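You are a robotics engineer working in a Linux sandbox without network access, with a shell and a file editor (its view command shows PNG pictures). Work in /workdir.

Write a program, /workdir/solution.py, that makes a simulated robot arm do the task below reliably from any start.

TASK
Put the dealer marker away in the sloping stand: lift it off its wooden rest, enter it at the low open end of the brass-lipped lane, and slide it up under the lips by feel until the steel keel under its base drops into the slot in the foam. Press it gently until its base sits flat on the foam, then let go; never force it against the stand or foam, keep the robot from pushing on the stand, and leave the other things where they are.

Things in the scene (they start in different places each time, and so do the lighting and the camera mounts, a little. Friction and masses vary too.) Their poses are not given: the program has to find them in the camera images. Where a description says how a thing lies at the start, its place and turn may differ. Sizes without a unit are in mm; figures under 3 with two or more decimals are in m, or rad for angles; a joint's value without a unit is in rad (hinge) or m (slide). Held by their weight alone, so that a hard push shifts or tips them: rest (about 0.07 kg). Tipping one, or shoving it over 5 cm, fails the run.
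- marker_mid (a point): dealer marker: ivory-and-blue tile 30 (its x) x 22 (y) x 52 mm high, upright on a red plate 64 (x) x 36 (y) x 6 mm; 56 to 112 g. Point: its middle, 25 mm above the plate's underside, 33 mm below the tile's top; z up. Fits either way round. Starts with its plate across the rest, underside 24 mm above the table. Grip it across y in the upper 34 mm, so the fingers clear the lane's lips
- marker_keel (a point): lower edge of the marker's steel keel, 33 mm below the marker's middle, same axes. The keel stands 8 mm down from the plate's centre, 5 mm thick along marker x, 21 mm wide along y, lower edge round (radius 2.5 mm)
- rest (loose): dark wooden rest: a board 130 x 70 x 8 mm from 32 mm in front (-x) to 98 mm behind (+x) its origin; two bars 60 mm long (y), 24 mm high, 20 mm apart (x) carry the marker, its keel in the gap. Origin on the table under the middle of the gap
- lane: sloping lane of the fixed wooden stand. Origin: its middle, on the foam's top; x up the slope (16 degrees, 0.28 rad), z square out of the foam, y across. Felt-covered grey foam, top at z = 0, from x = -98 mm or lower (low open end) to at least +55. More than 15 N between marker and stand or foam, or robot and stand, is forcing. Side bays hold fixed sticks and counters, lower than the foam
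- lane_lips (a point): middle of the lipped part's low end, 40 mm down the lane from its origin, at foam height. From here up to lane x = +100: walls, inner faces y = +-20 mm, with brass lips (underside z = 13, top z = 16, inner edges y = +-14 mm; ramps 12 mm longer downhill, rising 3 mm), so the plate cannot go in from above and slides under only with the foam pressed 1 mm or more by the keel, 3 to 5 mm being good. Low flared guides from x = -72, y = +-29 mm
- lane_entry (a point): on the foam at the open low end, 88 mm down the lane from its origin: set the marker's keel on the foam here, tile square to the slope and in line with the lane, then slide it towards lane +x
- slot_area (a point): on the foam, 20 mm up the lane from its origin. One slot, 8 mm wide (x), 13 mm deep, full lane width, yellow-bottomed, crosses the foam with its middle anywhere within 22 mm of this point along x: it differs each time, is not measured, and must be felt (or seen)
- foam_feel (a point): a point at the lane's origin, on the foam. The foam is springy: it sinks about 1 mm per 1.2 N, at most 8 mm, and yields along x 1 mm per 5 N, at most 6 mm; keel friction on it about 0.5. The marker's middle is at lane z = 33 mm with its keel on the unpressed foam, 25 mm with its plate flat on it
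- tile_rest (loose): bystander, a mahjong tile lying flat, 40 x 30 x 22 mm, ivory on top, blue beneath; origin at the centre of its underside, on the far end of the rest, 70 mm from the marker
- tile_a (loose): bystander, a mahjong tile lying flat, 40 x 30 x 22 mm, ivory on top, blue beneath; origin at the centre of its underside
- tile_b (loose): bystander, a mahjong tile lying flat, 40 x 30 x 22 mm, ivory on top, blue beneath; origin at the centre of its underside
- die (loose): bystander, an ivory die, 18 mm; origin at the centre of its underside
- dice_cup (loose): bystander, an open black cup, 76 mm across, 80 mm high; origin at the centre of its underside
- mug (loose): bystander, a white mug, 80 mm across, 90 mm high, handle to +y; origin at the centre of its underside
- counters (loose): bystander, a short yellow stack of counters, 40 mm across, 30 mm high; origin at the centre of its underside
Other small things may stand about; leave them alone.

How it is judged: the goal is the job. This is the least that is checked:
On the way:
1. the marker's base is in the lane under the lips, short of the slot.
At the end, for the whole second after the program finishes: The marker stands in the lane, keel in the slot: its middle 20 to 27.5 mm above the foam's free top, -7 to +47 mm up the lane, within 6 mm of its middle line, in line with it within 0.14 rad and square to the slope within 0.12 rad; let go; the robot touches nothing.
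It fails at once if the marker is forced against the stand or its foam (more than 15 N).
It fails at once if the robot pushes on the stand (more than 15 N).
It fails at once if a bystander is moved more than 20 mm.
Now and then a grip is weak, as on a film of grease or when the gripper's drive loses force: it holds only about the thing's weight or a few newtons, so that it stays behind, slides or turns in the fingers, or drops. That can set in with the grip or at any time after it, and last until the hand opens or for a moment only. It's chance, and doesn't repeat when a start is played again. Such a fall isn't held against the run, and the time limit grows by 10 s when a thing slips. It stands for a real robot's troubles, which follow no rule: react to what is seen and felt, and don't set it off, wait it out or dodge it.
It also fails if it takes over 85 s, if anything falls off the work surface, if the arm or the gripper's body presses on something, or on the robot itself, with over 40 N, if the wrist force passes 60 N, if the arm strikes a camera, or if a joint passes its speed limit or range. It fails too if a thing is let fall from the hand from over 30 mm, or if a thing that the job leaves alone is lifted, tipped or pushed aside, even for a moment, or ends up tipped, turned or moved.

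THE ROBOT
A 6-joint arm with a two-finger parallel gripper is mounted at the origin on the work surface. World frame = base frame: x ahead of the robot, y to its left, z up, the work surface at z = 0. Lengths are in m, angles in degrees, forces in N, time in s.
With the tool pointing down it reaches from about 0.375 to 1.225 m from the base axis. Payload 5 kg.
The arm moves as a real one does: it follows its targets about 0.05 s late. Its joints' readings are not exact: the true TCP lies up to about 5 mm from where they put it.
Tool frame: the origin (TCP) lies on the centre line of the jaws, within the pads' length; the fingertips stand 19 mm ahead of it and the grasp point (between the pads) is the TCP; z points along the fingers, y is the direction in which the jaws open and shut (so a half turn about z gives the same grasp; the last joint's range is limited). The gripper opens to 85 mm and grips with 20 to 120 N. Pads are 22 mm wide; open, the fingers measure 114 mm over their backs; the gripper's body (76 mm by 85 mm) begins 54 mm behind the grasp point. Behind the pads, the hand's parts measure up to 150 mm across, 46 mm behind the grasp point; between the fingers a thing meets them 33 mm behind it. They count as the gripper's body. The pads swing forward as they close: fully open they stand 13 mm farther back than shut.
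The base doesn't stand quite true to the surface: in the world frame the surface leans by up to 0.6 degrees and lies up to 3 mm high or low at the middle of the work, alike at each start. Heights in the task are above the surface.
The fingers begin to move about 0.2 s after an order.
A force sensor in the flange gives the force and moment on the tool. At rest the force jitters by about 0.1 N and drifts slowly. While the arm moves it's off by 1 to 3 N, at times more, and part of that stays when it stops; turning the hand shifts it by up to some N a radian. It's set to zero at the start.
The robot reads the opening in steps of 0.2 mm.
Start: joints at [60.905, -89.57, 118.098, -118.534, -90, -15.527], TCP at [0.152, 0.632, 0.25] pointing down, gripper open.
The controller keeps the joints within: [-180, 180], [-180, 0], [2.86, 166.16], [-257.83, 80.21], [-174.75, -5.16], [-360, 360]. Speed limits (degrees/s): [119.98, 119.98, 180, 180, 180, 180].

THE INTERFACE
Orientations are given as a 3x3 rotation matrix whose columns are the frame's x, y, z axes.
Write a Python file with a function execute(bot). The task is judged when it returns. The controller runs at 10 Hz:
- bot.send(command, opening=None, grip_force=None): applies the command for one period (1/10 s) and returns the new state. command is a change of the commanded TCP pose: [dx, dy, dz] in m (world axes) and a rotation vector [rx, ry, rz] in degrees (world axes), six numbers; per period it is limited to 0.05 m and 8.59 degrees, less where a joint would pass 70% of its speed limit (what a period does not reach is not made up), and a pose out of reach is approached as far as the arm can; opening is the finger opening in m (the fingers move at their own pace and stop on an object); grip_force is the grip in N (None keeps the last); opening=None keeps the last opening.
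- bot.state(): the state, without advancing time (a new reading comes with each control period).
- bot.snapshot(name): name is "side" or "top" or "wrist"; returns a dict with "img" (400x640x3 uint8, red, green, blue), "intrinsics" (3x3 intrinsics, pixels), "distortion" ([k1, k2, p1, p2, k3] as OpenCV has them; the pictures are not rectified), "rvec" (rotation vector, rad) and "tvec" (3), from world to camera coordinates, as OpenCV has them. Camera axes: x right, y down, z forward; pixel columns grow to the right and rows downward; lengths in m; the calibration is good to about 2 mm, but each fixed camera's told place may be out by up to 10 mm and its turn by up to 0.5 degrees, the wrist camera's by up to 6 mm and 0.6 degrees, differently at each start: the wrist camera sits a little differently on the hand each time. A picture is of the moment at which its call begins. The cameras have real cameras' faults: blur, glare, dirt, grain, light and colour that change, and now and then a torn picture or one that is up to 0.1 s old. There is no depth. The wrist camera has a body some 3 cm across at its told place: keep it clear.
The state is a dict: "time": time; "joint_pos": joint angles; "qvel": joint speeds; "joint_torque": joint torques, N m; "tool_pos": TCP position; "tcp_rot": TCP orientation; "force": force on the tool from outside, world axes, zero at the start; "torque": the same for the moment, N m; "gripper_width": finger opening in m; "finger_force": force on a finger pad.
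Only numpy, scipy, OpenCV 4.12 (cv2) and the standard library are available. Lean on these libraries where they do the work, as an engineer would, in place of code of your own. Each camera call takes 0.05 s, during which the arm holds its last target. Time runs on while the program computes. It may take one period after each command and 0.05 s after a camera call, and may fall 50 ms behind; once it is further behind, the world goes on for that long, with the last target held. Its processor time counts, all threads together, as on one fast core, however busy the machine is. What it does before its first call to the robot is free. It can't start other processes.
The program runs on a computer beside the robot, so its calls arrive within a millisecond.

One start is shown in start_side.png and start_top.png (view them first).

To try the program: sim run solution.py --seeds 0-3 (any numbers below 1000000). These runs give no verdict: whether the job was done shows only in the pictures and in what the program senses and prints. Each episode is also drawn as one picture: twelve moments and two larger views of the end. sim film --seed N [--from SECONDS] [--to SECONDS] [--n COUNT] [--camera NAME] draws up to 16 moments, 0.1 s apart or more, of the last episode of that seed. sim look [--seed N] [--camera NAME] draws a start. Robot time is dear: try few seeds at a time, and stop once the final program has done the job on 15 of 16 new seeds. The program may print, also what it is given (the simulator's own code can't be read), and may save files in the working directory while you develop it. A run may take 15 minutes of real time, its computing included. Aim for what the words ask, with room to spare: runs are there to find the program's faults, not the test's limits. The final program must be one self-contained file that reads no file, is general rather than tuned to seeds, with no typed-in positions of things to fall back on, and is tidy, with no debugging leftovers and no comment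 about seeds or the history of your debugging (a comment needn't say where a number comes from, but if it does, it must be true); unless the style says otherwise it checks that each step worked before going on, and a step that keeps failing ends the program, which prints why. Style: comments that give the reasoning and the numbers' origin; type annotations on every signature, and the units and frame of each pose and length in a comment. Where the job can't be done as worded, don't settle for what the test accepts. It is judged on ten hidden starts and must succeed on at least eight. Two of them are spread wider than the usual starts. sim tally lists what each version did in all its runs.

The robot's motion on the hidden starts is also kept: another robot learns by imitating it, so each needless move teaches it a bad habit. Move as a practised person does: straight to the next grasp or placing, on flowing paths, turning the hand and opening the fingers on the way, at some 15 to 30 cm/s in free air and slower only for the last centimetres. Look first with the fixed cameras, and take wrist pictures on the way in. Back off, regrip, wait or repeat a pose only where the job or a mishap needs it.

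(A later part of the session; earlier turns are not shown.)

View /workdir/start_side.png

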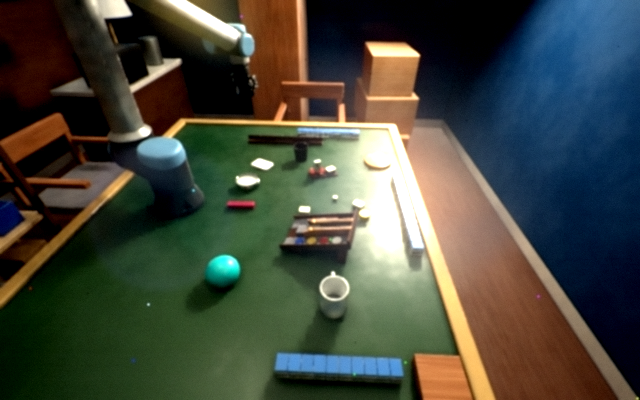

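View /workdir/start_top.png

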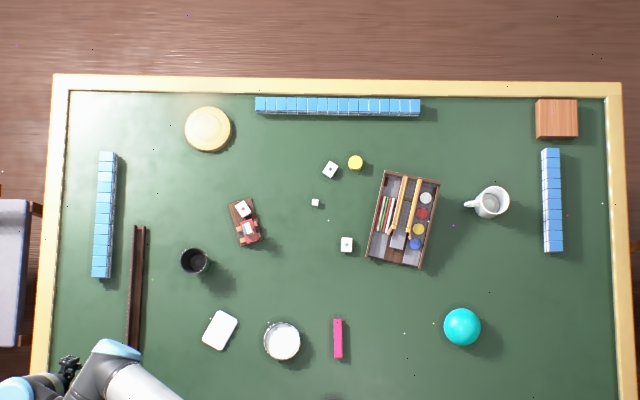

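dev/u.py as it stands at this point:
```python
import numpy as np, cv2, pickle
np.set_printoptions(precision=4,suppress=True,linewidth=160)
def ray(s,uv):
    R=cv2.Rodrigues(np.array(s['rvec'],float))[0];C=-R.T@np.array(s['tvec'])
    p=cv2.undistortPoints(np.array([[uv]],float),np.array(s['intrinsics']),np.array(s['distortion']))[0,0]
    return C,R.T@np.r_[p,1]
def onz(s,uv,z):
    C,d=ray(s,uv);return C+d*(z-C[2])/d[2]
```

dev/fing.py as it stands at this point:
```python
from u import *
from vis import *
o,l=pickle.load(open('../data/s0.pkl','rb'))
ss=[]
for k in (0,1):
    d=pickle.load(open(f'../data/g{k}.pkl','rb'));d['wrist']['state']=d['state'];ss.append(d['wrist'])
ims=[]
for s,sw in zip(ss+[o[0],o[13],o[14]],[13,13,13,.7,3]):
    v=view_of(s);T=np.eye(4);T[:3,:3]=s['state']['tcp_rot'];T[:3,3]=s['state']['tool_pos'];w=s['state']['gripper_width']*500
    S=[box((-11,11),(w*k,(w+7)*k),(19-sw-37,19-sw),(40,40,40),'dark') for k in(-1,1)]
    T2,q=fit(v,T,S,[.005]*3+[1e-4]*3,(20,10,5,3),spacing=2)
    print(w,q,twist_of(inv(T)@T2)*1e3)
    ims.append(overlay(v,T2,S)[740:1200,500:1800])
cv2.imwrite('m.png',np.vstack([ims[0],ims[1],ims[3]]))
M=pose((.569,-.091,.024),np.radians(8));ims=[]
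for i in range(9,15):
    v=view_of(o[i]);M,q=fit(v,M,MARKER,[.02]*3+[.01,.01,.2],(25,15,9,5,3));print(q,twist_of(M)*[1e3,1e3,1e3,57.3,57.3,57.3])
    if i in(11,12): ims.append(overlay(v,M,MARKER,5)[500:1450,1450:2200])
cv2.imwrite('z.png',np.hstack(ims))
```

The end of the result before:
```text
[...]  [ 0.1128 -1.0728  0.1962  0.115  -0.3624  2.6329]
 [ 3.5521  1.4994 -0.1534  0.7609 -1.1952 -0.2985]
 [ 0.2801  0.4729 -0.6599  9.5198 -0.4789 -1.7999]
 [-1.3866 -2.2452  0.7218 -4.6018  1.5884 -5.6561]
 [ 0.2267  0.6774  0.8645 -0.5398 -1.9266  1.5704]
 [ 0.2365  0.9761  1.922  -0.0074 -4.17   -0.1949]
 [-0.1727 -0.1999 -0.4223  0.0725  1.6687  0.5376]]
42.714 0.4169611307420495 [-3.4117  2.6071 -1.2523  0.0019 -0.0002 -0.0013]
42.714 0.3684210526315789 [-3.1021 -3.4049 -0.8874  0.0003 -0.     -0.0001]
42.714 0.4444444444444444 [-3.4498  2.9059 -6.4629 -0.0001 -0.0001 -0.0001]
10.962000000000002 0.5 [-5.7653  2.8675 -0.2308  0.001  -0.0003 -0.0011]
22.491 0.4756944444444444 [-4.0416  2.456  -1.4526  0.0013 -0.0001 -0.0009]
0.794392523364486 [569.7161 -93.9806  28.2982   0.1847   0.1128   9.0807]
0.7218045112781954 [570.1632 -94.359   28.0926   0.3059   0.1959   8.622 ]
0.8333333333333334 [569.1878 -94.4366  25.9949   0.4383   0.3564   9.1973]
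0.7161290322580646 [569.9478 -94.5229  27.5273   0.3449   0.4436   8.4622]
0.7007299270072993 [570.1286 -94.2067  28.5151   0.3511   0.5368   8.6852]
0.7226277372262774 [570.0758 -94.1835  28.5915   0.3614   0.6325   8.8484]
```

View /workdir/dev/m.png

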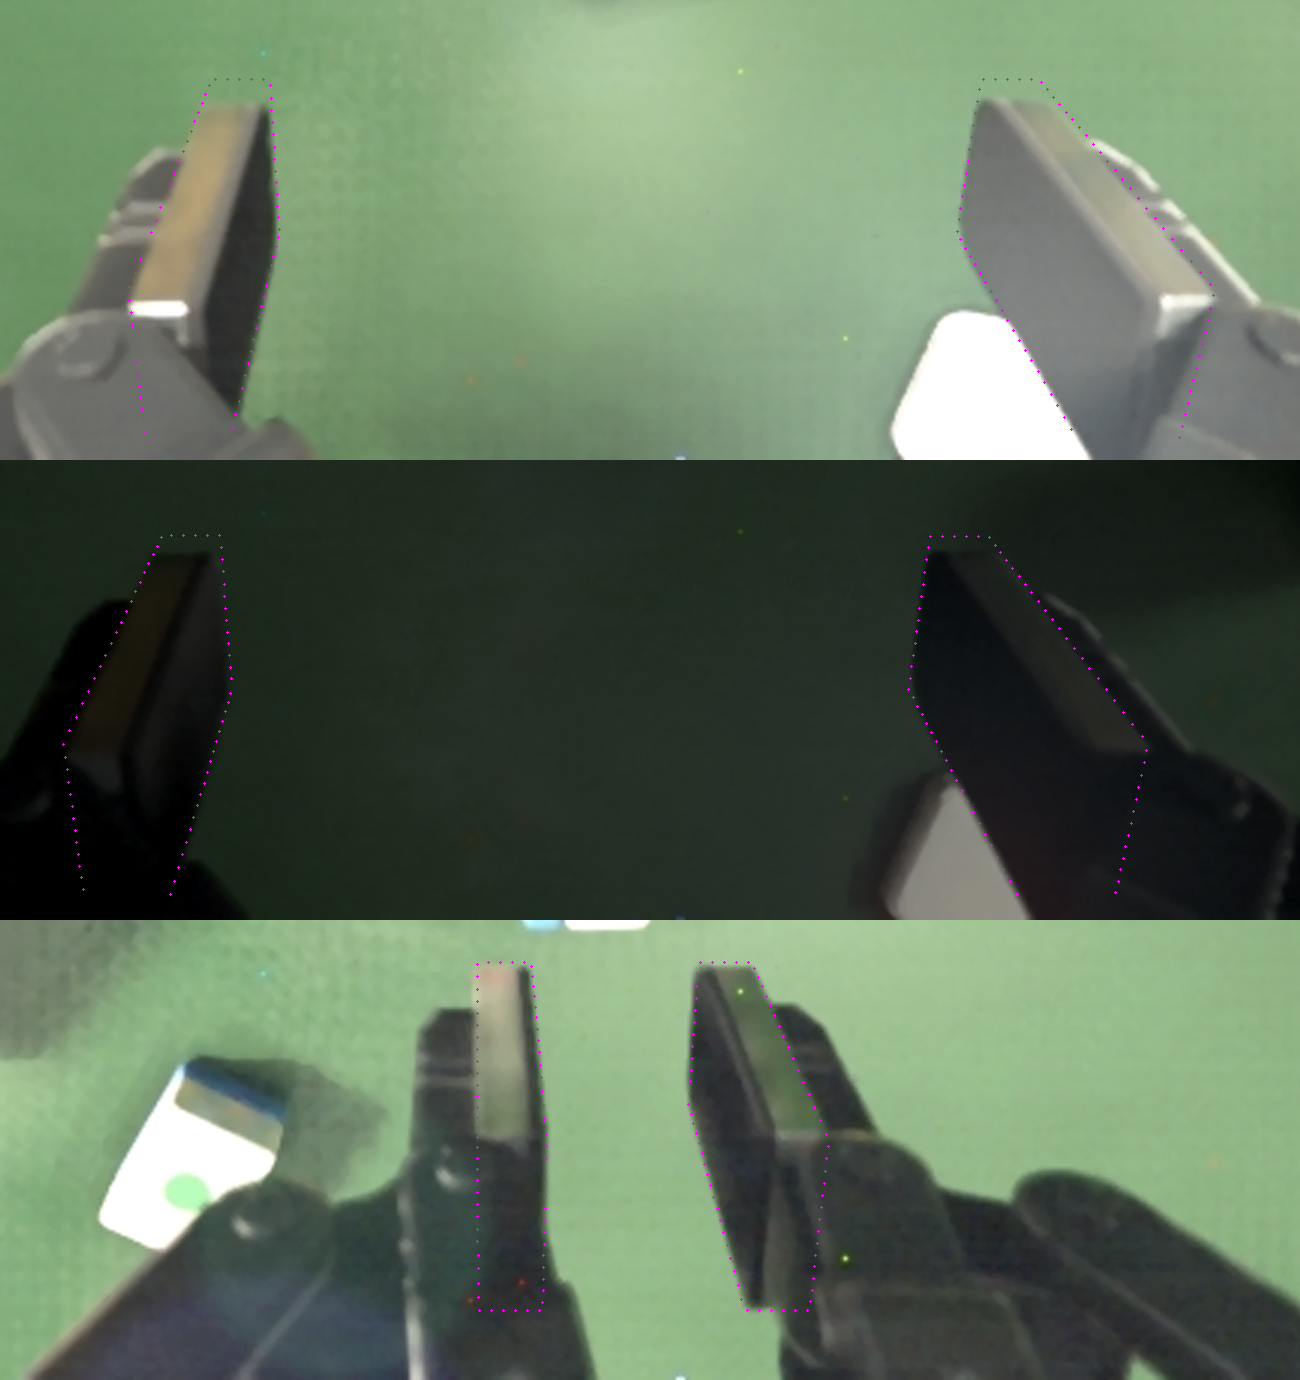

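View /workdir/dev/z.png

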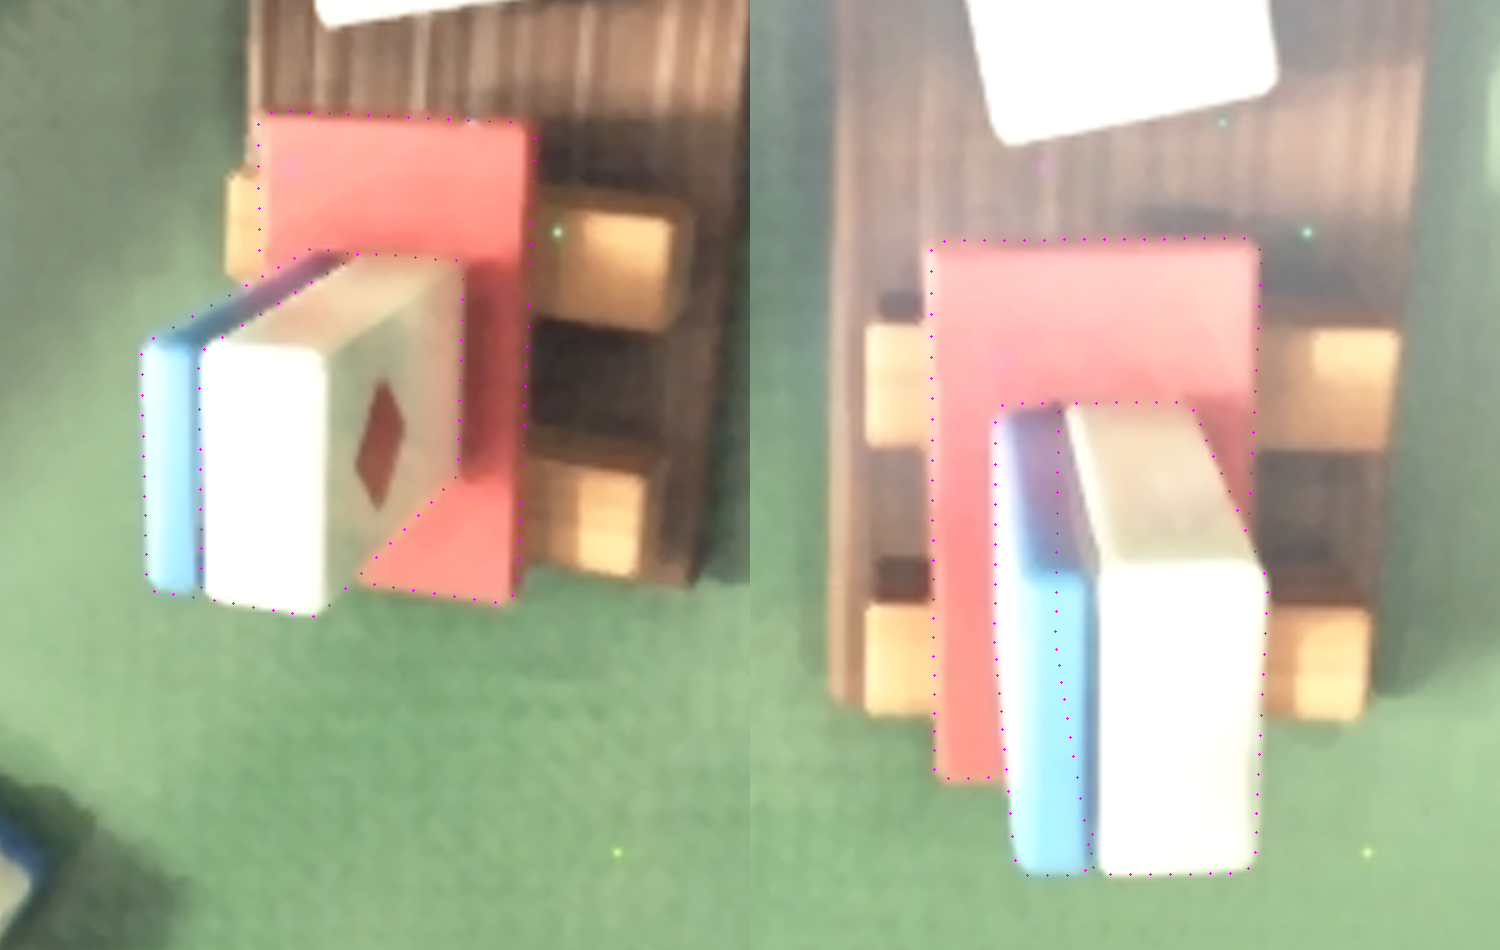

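```bash
cd /workdir; cat > dev/p1.py <<'E'
"""Put the dealer marker away in the sloping stand.

Things are found by drawing simple models of them into the camera pictures: a colour match
gives the rough place, a fit to the coloured edges the exact pose. The top camera tells where
to go, the wrist camera corrects each move on the way in, and the force sensor finds the
foam and the slot.

Poses are 4x4 matrices in m and rad, in the world frame unless said otherwise. A twist is a
shift (m) followed by a rotation vector (rad). The marker's frame has its origin at the centre
of the plate's underside and the task's axes; the lane's and the rest's are the task's.
"""
from __future__ import annotations

from dataclasses import dataclass
from itertools import product
from typing import Any, Callable, Sequence

import cv2
import numpy as np
from numpy.linalg import inv, norm
from scipy.interpolate import BSpline
from scipy.ndimage import gaussian_filter1d
from scipy.spatial.transform import Rotation

cv2.setNumThreads(1)  # All threads' time is charged, so more of them gain nothing.

Array = np.ndarray
Colour = tuple[int, int, int]
Span = tuple[float, float]

MM = 1e-3
PERIOD = 0.1  # s, the controller's
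UP = np.array([0.0, 0.0, 1.0])


# ---------------------------------------------------------------- poses

def pose(xyz: Sequence[float] = (0, 0, 0), yaw: float = 0, pitch: float = 0, roll: float = 0) -> Array:
    """Pose from a place (m) and turns (rad) about z, then the new y, then the new x."""
    T = np.eye(4)
    T[:3, :3] = Rotation.from_euler("ZYX", [yaw, pitch, roll]).as_matrix()
    T[:3, 3] = xyz
    return T


def from_twist(twist: Array) -> Array:
    T = np.eye(4)
    T[:3, :3] = Rotation.from_rotvec(twist[3:]).as_matrix()
    T[:3, 3] = twist[:3]
    return T


def to_twist(T: Array) -> Array:
    return np.r_[T[:3, 3], Rotation.from_matrix(T[:3, :3]).as_rotvec()]


def apply(T: Array, points: Array) -> Array:
    """Points (m) of the frame T, in the frame that T is given in."""
    return points @ T[:3, :3].T + T[:3, 3]


def difference(to: Array, start: Array) -> Array:
    """Twist in world axes that takes one pose to another, turning about its own origin."""
    return np.r_[to[:3, 3] - start[:3, 3], Rotation.from_matrix(to[:3, :3] @ start[:3, :3].T).as_rotvec()]


def displaced(T: Array, twist: Array) -> Array:
    """The reverse of difference()."""
    moved = from_twist(twist)
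    moved[:3, :3] = moved[:3, :3] @ T[:3, :3]
    moved[:3, 3] += T[:3, 3]
    return moved


def median_pose(poses: Sequence[Array]) -> Array:
    """Median of nearby poses: one old or torn picture among three does no harm."""
    return displaced(poses[-1], np.median([difference(T, poses[-1]) for T in poses], axis=0))


# ---------------------------------------------------------------- models

@dataclass(frozen=True)
class Solid:
    """A convex part of a thing. Parts are listed so that later ones hide earlier ones."""
    corners: Array  # m, in the thing's frame
    rgb: Colour
    cue: str | None = None  # key of CUES if its outline is used in edge fits


# Mixes of red, green and blue that fall when crossing a part's outline outwards. Most are
# colour differences, on which shadows make little mark.
CUES = {"red": (1, -1, 0), "yellow": (0.5, 0.5, -1), "blue": (-1, 0, 1), "green": (-1, 1, 0),
        "brass": (1, 0, -0.7), "white": (0.2, 0.2, 0.3), "dark": (0.3, -1, 0.2)}

# Typical colours in the pictures.
WOOD, PALE_WOOD, BRASS = (105, 70, 55), (225, 165, 105), (245, 205, 100)
RED, YELLOW, GREEN, BLUE = (205, 70, 70), (215, 195, 70), (80, 180, 95), (80, 145, 220)
IVORY, GREY, BLACK, FELT = (235, 235, 230), (135, 135, 140), (40, 40, 40), (90, 130, 95)


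def box(x: Span, y: Span, z: Span, rgb: Colour, cue: str | None = None, bevel: float = 0) -> Solid:
    """Box with bevelled edges; all sizes in mm."""
    corners = np.array(list(product(x, y, z)), float)
    if bevel:
        inward = np.sign(corners.mean(0) - corners) * bevel
        corners = np.vstack([corners + inward * (1 - axis) for axis in np.eye(3)])
    return Solid(corners * MM, rgb, cue)


def prism(outline: Sequence[Span] | Array, axis: int, span: Span, rgb: Colour, cue: str | None = None) -> Solid:
    """An outline drawn out along one axis (0, 1, 2 for x, y, z); all sizes in mm."""
    ends = [np.insert(np.array(outline, float), axis, at, axis=1) for at in span]
    return Solid(np.vstack(ends) * MM, rgb, cue)


def circle(centre: Span, radius: float, sides: int) -> Array:
    angle = np.linspace(0, 2 * np.pi, sides, endpoint=False)
    return centre + radius * np.c_[np.cos(angle), np.sin(angle)]


def blockers(T: Array, solids: Sequence[Solid]) -> list[Solid]:
    """Another thing's parts, at pose T in the fitted thing's frame, there only to hide edges."""
    return [Solid(apply(T, s.corners), s.rgb) for s in solids]


def stand_model() -> list[Solid]:
    """The stand in the lane's frame, mm. Lips and walls are the task's figures; the tray, the
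    counters and the sticks were triangulated from wrist pictures."""
    parts = [box((-150, 106), (-81, 81), (-22, -16), WOOD),
             box((-148, 96), (27, 75), (-17, -16), GREY),
             box((-148, 96), (-75, -27), (-17, -16), GREY),
             box((-120, 80), (-19, 19), (-14, 0), GREY)]
    for x, rgb, cue in ((50, IVORY, "white"), (5, RED, "red"), (-40, YELLOW, "yellow"), (-85, BLUE, "blue")):
        parts.append(prism(circle((x, -50.2), 16.2, 24), 2, (-15, -12), rgb, cue))
    for y, rgb, cue in ((39, IVORY, None), (47, RED, "red"), (55, GREEN, "green"), (63, IVORY, None), (71, RED, None)):
        parts.append(prism(circle((y, -12.5), 3.3, 8), 0, (-70.5, 30), rgb, cue))
    parts.append(box((96, 106), (-81, 81), (-22, 14), WOOD))
    for s in (-1, 1):
        parts += [box((-152, 96), (75 * s, 81 * s), (-22, 2), WOOD),
                  prism([(-72, 29 * s), (-74, 34.5 * s), (-42, 26 * s), (-40, 20 * s)], 2, (-16, 13), PALE_WOOD),
                  box((-40, 100), (20 * s, 26.5 * s), (-16, 16), PALE_WOOD)]
    for s in (-1, 1):
        parts += [box((-40, 100), (14 * s, 23 * s), (13, 16), BRASS, "brass"),
                  prism([(-52.3, 16), (-51.7, 19), (-40, 16), (-40, 13)], 1, (14 * s, 26.5 * s), BRASS, "brass")]
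    return parts


def marker_model(blue_side: int) -> list[Solid]:
    """The marker in its own frame, mm, the tile's blue back (7 mm in the pictures) towards
    y * blue_side. The blue part's inner face is never seen, so it is drawn last and without
    the bulk that would hide the ivory."""
    s = blue_side
    return [box((-32, 32), (-18, 18), (0, 6), RED, "red", 0.5),
            box((-15, 15), (-11 * s, 4 * s), (6, 58), IVORY, "white", 1),
            box((-15, 15), (4 * s, 11 * s), (6, 58), BLUE, "blue", 1)]


def finger_model(width: float) -> list[Solid]:
    """The fingers in the tool frame, mm, at an opening in m. The tips stand 19 mm ahead when
    shut and 6 mm when open, swinging on an arc; the rest was read off wrist pictures."""
    half, tip = width / MM / 2, 19 - 13 * (width / 0.085) ** 2.3
    parts = []
    for s in (-1, 1):
        parts += [box((-9.5, 9.5), (half * s, (half + 7) * s), (tip - 37, tip), BLACK, "dark"),
                  box((-12, 12), ((half + 5) * s, (half + 25) * s), (tip - 70, tip - 4), BLACK),
                  box((-14, 14), ((half + 1) * s, (half + 25) * s), (tip - 70, tip - 36), BLACK)]
    return parts


STAND = stand_model()
LIPS = STAND[-4:]
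# The rest, with the tile on its far end, in the frame of the marker that lies on it; mm.
REST = [box((-32, 98), (-35, 35), (-24, -16), WOOD),
        box((-24, -10), (-30, 30), (-16, 0), PALE_WOOD),
        box((10, 24), (-30, 30), (-16, 0), PALE_WOOD),
        box((52, 88), (-16, 16), (-16, 6), IVORY)]


# ---------------------------------------------------------------- vision

class View:
    """A picture, and the camera's pose (x right, y down, z forward) when it was taken."""

    def __init__(self, shot: dict[str, Any]) -> None:
        self.img = cv2.medianBlur(shot["img"], 3)  # takes out hot pixels and some grain
        self.K = np.array(shot["intrinsics"], float)
        self.distortion = np.array(shot["distortion"], float)
        self.camera = inv(from_twist(np.r_[shot["tvec"], shot["rvec"]]))
        # Brings a dim picture's contrasts up to those of a well-lit one.
        self.gain = max(1.0, 130 / max(np.median(self.img[::8, ::8, 1]), 10))

    def project(self, points: Array) -> Array:
        """Pixels of world points (m). cv2.projectPoints is too slow for the fits' inner loop."""
        q = apply(inv(self.camera), points)
        xy = q[:, :2] / np.maximum(q[:, 2:], 0.01)
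        r2 = np.minimum((xy ** 2).sum(1, keepdims=True), 2)
        xy = xy * (1 + r2 * (self.distortion[0] + r2 * self.distortion[1]))
        return xy @ self.K[:2, :2].T + self.K[:2, 2]

    def on_level(self, pixel: Sequence[float], z: float) -> Array:
        """The world point (m) at height z (m) that a pixel shows."""
        xy = cv2.undistortPoints(np.array([[pixel]], float), self.K, self.distortion)[0, 0]
        ray = self.camera[:3, :3] @ np.r_[xy, 1]
        return self.camera[:3, 3] + ray * (z - self.camera[2, 3]) / ray[2]

    def outlines(self, T: Array, solids: Sequence[Solid]) -> list[tuple[Array, Array]]:
        """Each part's outline with the thing at pose T: pixels, and corners in the thing's frame."""
        pixels = self.project(apply(T, np.vstack([s.corners for s in solids]))).astype(np.float32)
        found = []
        for solid, uv in zip(solids, np.split(pixels, np.cumsum([len(s.corners) for s in solids]))):
            ring = cv2.convexHull(uv, returnPoints=False)[:, 0]
            found.append((uv[ring], solid.corners[ring]))
        return found


def opponent(img: Array, shrink: int) -> Array:
    """Red-green, yellow-blue and (weighted down) brightness of a shrunken picture."""
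    small = cv2.resize(img, None, fx=1 / shrink, fy=1 / shrink, interpolation=cv2.INTER_AREA)
    return cv2.transform(small.astype(np.float32), np.array([[1, -1, 0], [0.4, 0.4, -0.8], [0.15, 0.15, 0.15]]))


def match(view: View, guesses: Sequence[Array], solids: Sequence[Solid], radius: int, shrink: int,
          ground: Colour = FELT) -> tuple[Array, float]:
    """Draw the thing at each guessed pose and slide the drawing up to `radius` pixels over the
    picture. Returns the best pose, shifted level, and its correlation."""
    size = np.array(view.img.shape[1::-1])
    pad = radius // shrink
    scene = cv2.copyMakeBorder(opponent(view.img, shrink), pad, pad, pad, pad, cv2.BORDER_REPLICATE)
    best = guesses[0], -1.0
    for T in guesses:
        rings = [uv for uv, _ in view.outlines(T, solids)]
        low = np.clip(np.vstack(rings).min(0) // shrink - 2, 0, size // shrink).astype(int)
        high = np.clip(np.vstack(rings).max(0) // shrink + 3, 0, size // shrink).astype(int)
        if min(high - low) < 7:
            continue
        drawing = np.full((*(high - low)[::-1] * shrink, 3), ground, np.uint8)
        for uv, solid in zip(rings, solids):
            cv2.fillConvexPoly(drawing, np.round((uv - low * shrink) * 8).astype(np.int32), solid.rgb, shift=3)
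        first = np.maximum(low, pad - (high - low) // 3)  # keeps most of the drawing in the picture
        last = np.minimum(high + 2 * pad, size // shrink + pad + (high - low) // 3)
        scores = cv2.matchTemplate(scene[first[1]:last[1], first[0]:last[0]], opponent(drawing, shrink),
                                   cv2.TM_CCOEFF_NORMED)
        _, score, _, at = cv2.minMaxLoc(scores)
        if score > best[1]:
            moved = T.copy()
            moved[:3, 3] = view.on_level(view.project(T[None, :3, 3])[0] + (first + at - low - pad) * shrink, T[2, 3])
            best = moved, score
    return best


def turned(T: Array, degrees: Sequence[float] | Array) -> list[Array]:
    """A pose turned about the vertical by each of some angles."""
    return [displaced(T, np.r_[0, 0, 0, UP * np.radians(angle)]) for angle in degrees]


def edge_samples(view: View, T: Array, solids: Sequence[Solid]) -> tuple[Array, Array, Array]:
    """Points (m, thing's frame) every 3 pixels on the outlines that should show at pose T,
    with their outward normals in the picture and their cues."""
    labels = np.full(view.img.shape[:2], len(solids), np.uint8)
    found = []
    for i, (uv, corners) in enumerate(view.outlines(T, solids)):
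        cv2.fillConvexPoly(labels, np.round(uv * 8).astype(np.int32), i, shift=3)
        if solids[i].cue:
            side = np.roll(uv, -1, axis=0) - uv
            length = norm(side, axis=1) + 1e-6
            run = np.r_[0, np.cumsum(length)]
            at = np.arange(1.5, min(run[-1], 3000), 3.0)
            k = np.searchsorted(run, at) - 1
            points = corners[k] + (np.roll(corners, -1, axis=0) - corners)[k] * ((at - run[k]) / length[k])[:, None]
            found.append((points, side[k, ::-1] * (1, -1) / length[k, None], np.full(len(k), i)))
    points, normals, owner = map(np.concatenate, zip(*found))
    uv = view.project(apply(T, points))
    inside = ((uv > 6) & (uv < np.array(labels.shape[::-1]) - 7)).all(1)
    points, normals, owner, uv = points[inside], normals[inside], owner[inside], uv[inside]
    inner, outer = (labels[tuple(np.round(uv + k * normals).astype(int).T[::-1])] for k in (-1.5, 2.0))
    colours = np.array([s.rgb for s in solids] + [FELT], float)
    cues = np.array([CUES.get(s.cue, (0, 0, 0)) for s in solids], float)[owner]
    shows = (inner == owner) & (((colours[owner] - colours[outer]) * cues).sum(1) > 35)
    return points[shows], normals[shows], cues[shows]


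def find_edges(view: View, uv: Array, normals: Array, cues: Array, reach: int) -> tuple[Array, Array]:
    """For each pixel: how far along its normal (pixels) its cue falls most, and how clearly (0..1)."""
    steps = np.arange(-reach - 3, reach + 4)
    along = np.array([-1.2, 0, 1.2])[:, None] * (normals[:, ::-1] * (1, -1))[:, None, None]
    grid = uv[:, None, None] + steps[:, None, None] * normals[:, None, None] + along
    rgb = cv2.remap(view.img, grid.reshape(len(uv), -1, 2).astype(np.float32), None, cv2.INTER_LINEAR,
                    borderMode=cv2.BORDER_REPLICATE)
    profile = np.einsum("nskc,nc->ns", rgb.reshape(len(uv), -1, 3, 3).astype(float), cues) * view.gain / 3
    fall = -gaussian_filter1d(profile, 0.9, axis=1, order=1, mode="nearest")
    k = 3 + np.argmax((fall * np.exp(-0.5 * (steps / (1.2 * reach)) ** 2))[:, 3:-3], axis=1)
    before, peak, after = (fall[np.arange(len(k)), k + j] for j in (-1, 0, 1))
    between = np.clip(0.5 * (after - before) / np.maximum(2 * peak - before - after, 1e-3), -1, 1)
    return steps[k] + between, np.clip((peak - 2) / 8, 0, 1)


def fit(view: View, guess: Array, solids: Sequence[Solid], spread: Sequence[float],
        reaches: Sequence[int] = (10, 5, 3)) -> tuple[Array, float]:
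    """Pose that lays the thing's outlines on the picture's edges, and the share of them that
    then lie on one. `spread` (twist, thing's frame) says how far off the guess may be;
    `reaches` how far (pixels) edges are looked for in each round."""
    T, stiffness = guess, 1 / np.asarray(spread, float)
    for reach in reaches:
        points, normals, cues = edge_samples(view, T, solids)
        if len(points) < 25:
            return guess, 0.0
        uv = view.project(apply(T, points))
        offsets, clarity = find_edges(view, uv, normals, cues, reach)
        edges = (uv * normals).sum(1) + offsets
        # Gauss-Newton with Cauchy weights that tighten, so that false edges drop out.
        for tolerance in np.geomspace(1.5 * reach, 0.3 * reach, 4):
            in_camera = inv(view.camera) @ T
            q = apply(in_camera, points)
            slope = view.K[0, 0] / q[:, 2:] * np.c_[normals, -(normals * q[:, :2]).sum(1) / q[:, 2]] @ in_camera[:3, :3]
            miss = edges - (view.project(apply(T, points)) * normals).sum(1)
            weight = 0.4 * np.sqrt(clarity) / (1 + (miss / tolerance) ** 2)
            A = np.vstack([np.c_[slope, np.cross(points, slope)] * weight[:, None], np.diag(stiffness)])
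            b = np.r_[miss * weight, to_twist(inv(T) @ guess) * stiffness]
            T = T @ from_twist(np.linalg.lstsq(A, b, rcond=None)[0])
    return T, float(np.mean((abs(miss) < 1.3) & (clarity > 0.15)))


def find_from_above(view: View, lie: Array, solids: Sequence[Solid]) -> tuple[Array, float]:
    """Find a thing anywhere in the top picture and at any turn. `lie` gives its height and tilt."""
    start = lie.copy()
    start[:3, 3] = view.on_level(view.K[:2, 2], lie[2, 3])
    T, _ = match(view, turned(start, np.arange(0, 360, 15)), solids, 330, 3)
    T, _ = match(view, turned(T, np.arange(-12, 13, 4)), solids, 8, 1)
    return match(view, turned(T, (-2, 0, 2)), solids, 3, 1)
E
cd dev; cat > t1.py <<'E'
from u import *
from p1 import *
import time
def overlay(view, T, solids, f=3):
    im = cv2.resize(cv2.convertScaleAbs(view.img[..., ::-1],alpha=view.gain), None, fx=f, fy=f, interpolation=cv2.INTER_CUBIC)
    p, n, c = edge_samples(view, T, solids)
    uv = (view.project(apply(T, p)) + .5) * f - .5
    for u in uv: cv2.circle(im, tuple(np.round(u).astype(int)), 1, (255, 0, 255), -1)
    return im
if __name__=='__main__':
  G=[pickle.load(open(f'../data/g{k}.pkl','rb')) for k in (0,1)]
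  shots=[g['top'] for g in G]+[dict(G[0]['top'],img=np.ascontiguousarray(cv2.imread(f)[...,::-1])) for f in [f'../pics/look_{i}.png' for i in range(2,8)]+['../start_top.png']]
  ims=[]
  for s in shots:
    t=time.process_time();v=View(s)
    L,a=find_from_above(v,pose((0,0,.073),0,-.28),STAND);M,b=find_from_above(v,pose((0,0,.024)),REST+marker_model(1))
    print(round(a,2),round(b,2),to_twist(L),to_twist(M),time.process_time()-t)
    im=s['img'][...,::-1].copy()
    for T,S in((L,STAND[:1]+LIPS),(M,REST[:1]+marker_model(1)[:1])):
        for uv,_ in v.outlines(T,S): cv2.polylines(im,[np.round(uv).astype(np.int32)],True,(255,0,255))
    ims.append(im[110:310,170:490])
  cv2.imwrite('m.png',cv2.resize(np.vstack([np.hstack(ims[i:i+3]) for i in (0,3,6)]),None,fx=1.5,fy=1.5))
  o,l=pickle.load(open('../data/s0.pkl','rb'))
  ss=[dict(g['wrist'],state=g['state']) for g in G];ims=[]
  for s in ss+[o[0],o[5],o[13],o[14]]:
    v=View(s);T=np.eye(4);T[:3,:3]=s['state']['tcp_rot'];T[:3,3]=s['state']['tool_pos'];S=finger_model(s['state']['gripper_width'])
    T2,q=fit(v,T,S,[.005]*3+[1e-4]*3,(22,12,6,3))
    print(q,to_twist(inv(T)@T2)*1e3)
    ims.append(overlay(v,T2,S)[740:1200,500:1800])
  cv2.imwrite('z.png',np.vstack([ims[0],ims[1],ims[4]]))
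  T=pose((.6161,.0984,.0759),np.radians(-16.6),-.28)
  for s in o[:9]:
    t=time.process_time();v=View(s);T1,sc=match(v,[displaced(T,np.array([.015,-.015,0,0,0,.03]))],STAND,60,4);T2,q=fit(v,T1,STAND,[.02]*3+[.008,.008,.05])
    print(round(sc,2),round(q,2),to_twist(inv(T)@T2)*[1e3,1e3,1e3,57.3,57.3,57.3],time.process_time()-t)
E
python3 t1.py
```

View /workdir/dev/m.png

View /workdir/dev/z.png

```text
0.72 0.76 [ 0.6193  0.101   0.073  -0.0415 -0.2779 -0.2948] [ 0.5731 -0.0901  0.024   0.      0.      0.1222] 0.5115157460000002
0.75 0.76 [ 0.6299 -0.1599  0.073   0.0367 -0.2784  0.2601] [ 0.5776  0.3304  0.024   0.      0.     -0.3491] 0.4771078780000002
0.77 0.77 [ 0.5399 -0.2225  0.073   0.0098 -0.2799  0.0694] [ 0.6649  0.1016  0.024   0.      0.     -0.1571] 0.48207732699999983
0.74 0.78 [ 0.5496  0.2817  0.073  -0.0318 -0.2788 -0.2254] [ 0.4982 -0.1132  0.024   0.      0.      0.2618] 0.4726615180000002
0.79 0.74 [ 0.6337 -0.2428  0.073  -0.0171 -0.2797 -0.1214] [ 0.6108  0.2507  0.024   0.      0.     -0.6109] 0.47587228800000014
0.73 0.77 [ 0.5075  0.2833  0.073  -0.0147 -0.2797 -0.104 ] [ 0.6726 -0.1043  0.024   0.      0.     -0.2618] 0.4587502609999996
0.78 0.79 [ 0.556  -0.1244  0.073  -0.0269 -0.2791 -0.1907] [0.6442 0.1215 0.024  0.     0.     0.192 ] 0.4571937619999993
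0.75 0.74 [ 0.5753  0.2517  0.073   0.022  -0.2794  0.1561] [ 0.5834 -0.2775  0.024   0.      0.     -0.1745] 0.4774447259999999
0.81 0.77 [ 0.5991 -0.2004  0.073  -0.0318 -0.2788 -0.2254] [0.547  0.2433 0.024  0.     0.     0.2967] 0.4633572209999999
0.9021739130434783 [-5.0179  2.5675 -1.2497  0.001  -0.0001 -0.0008]
0.851063829787234 [-4.3985 -3.4714 -0.6559 -0.      0.0001  0.0002]
0.8817204301075269 [-4.6435  2.6925 -2.0408  0.0008  0.     -0.0008]
0.8723404255319149 [-4.655   2.7903 -1.3542  0.0003  0.0001 -0.0002]
1.0 [-5.7532  2.7257  0.9485 -0.      0.      0.0004]
0.9186046511627907 [-4.8505  2.3959 -0.5048  0.      0.0001 -0.0001]
0.77 0.84 [-0.9259  0.271   1.0008 -0.1406  0.1832  0.033 ] 0.031566141999999964
0.82 0.77 [-0.0386  0.4558  0.9732  0.0248  0.1908 -0.0672] 0.03083966199999999
0.8 0.79 [-0.2506  0.4034 -0.1774 -0.0181  0.1224  0.1521] 0.032903713999999695
0.69 0.83 [ 0.1208  1.8258  1.9022 -0.0444  0.1397  0.1353] 0.025894461000000035
0.44 0.84 [-0.6374 -0.2973  1.2048 -0.244   0.1937  0.0484] 0.028316321000000144
0.64 0.75 [-0.4156 -0.2152  1.8981 -0.3375  0.2352 -0.0856] 0.03160511500000052
0.79 0.76 [ 0.0782  0.1073  0.3489 -0.2658  0.2569 -0.0951] 0.03195548299999995
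0.75 0.77 [ 0.144  -0.1539  0.0159 -0.4537  0.3298 -0.0618] 0.03363109799999986
0.82 0.8 [-0.1211  0.4103  0.8759  0.026   0.2118 -0.0059] 0.031542648000000284
```

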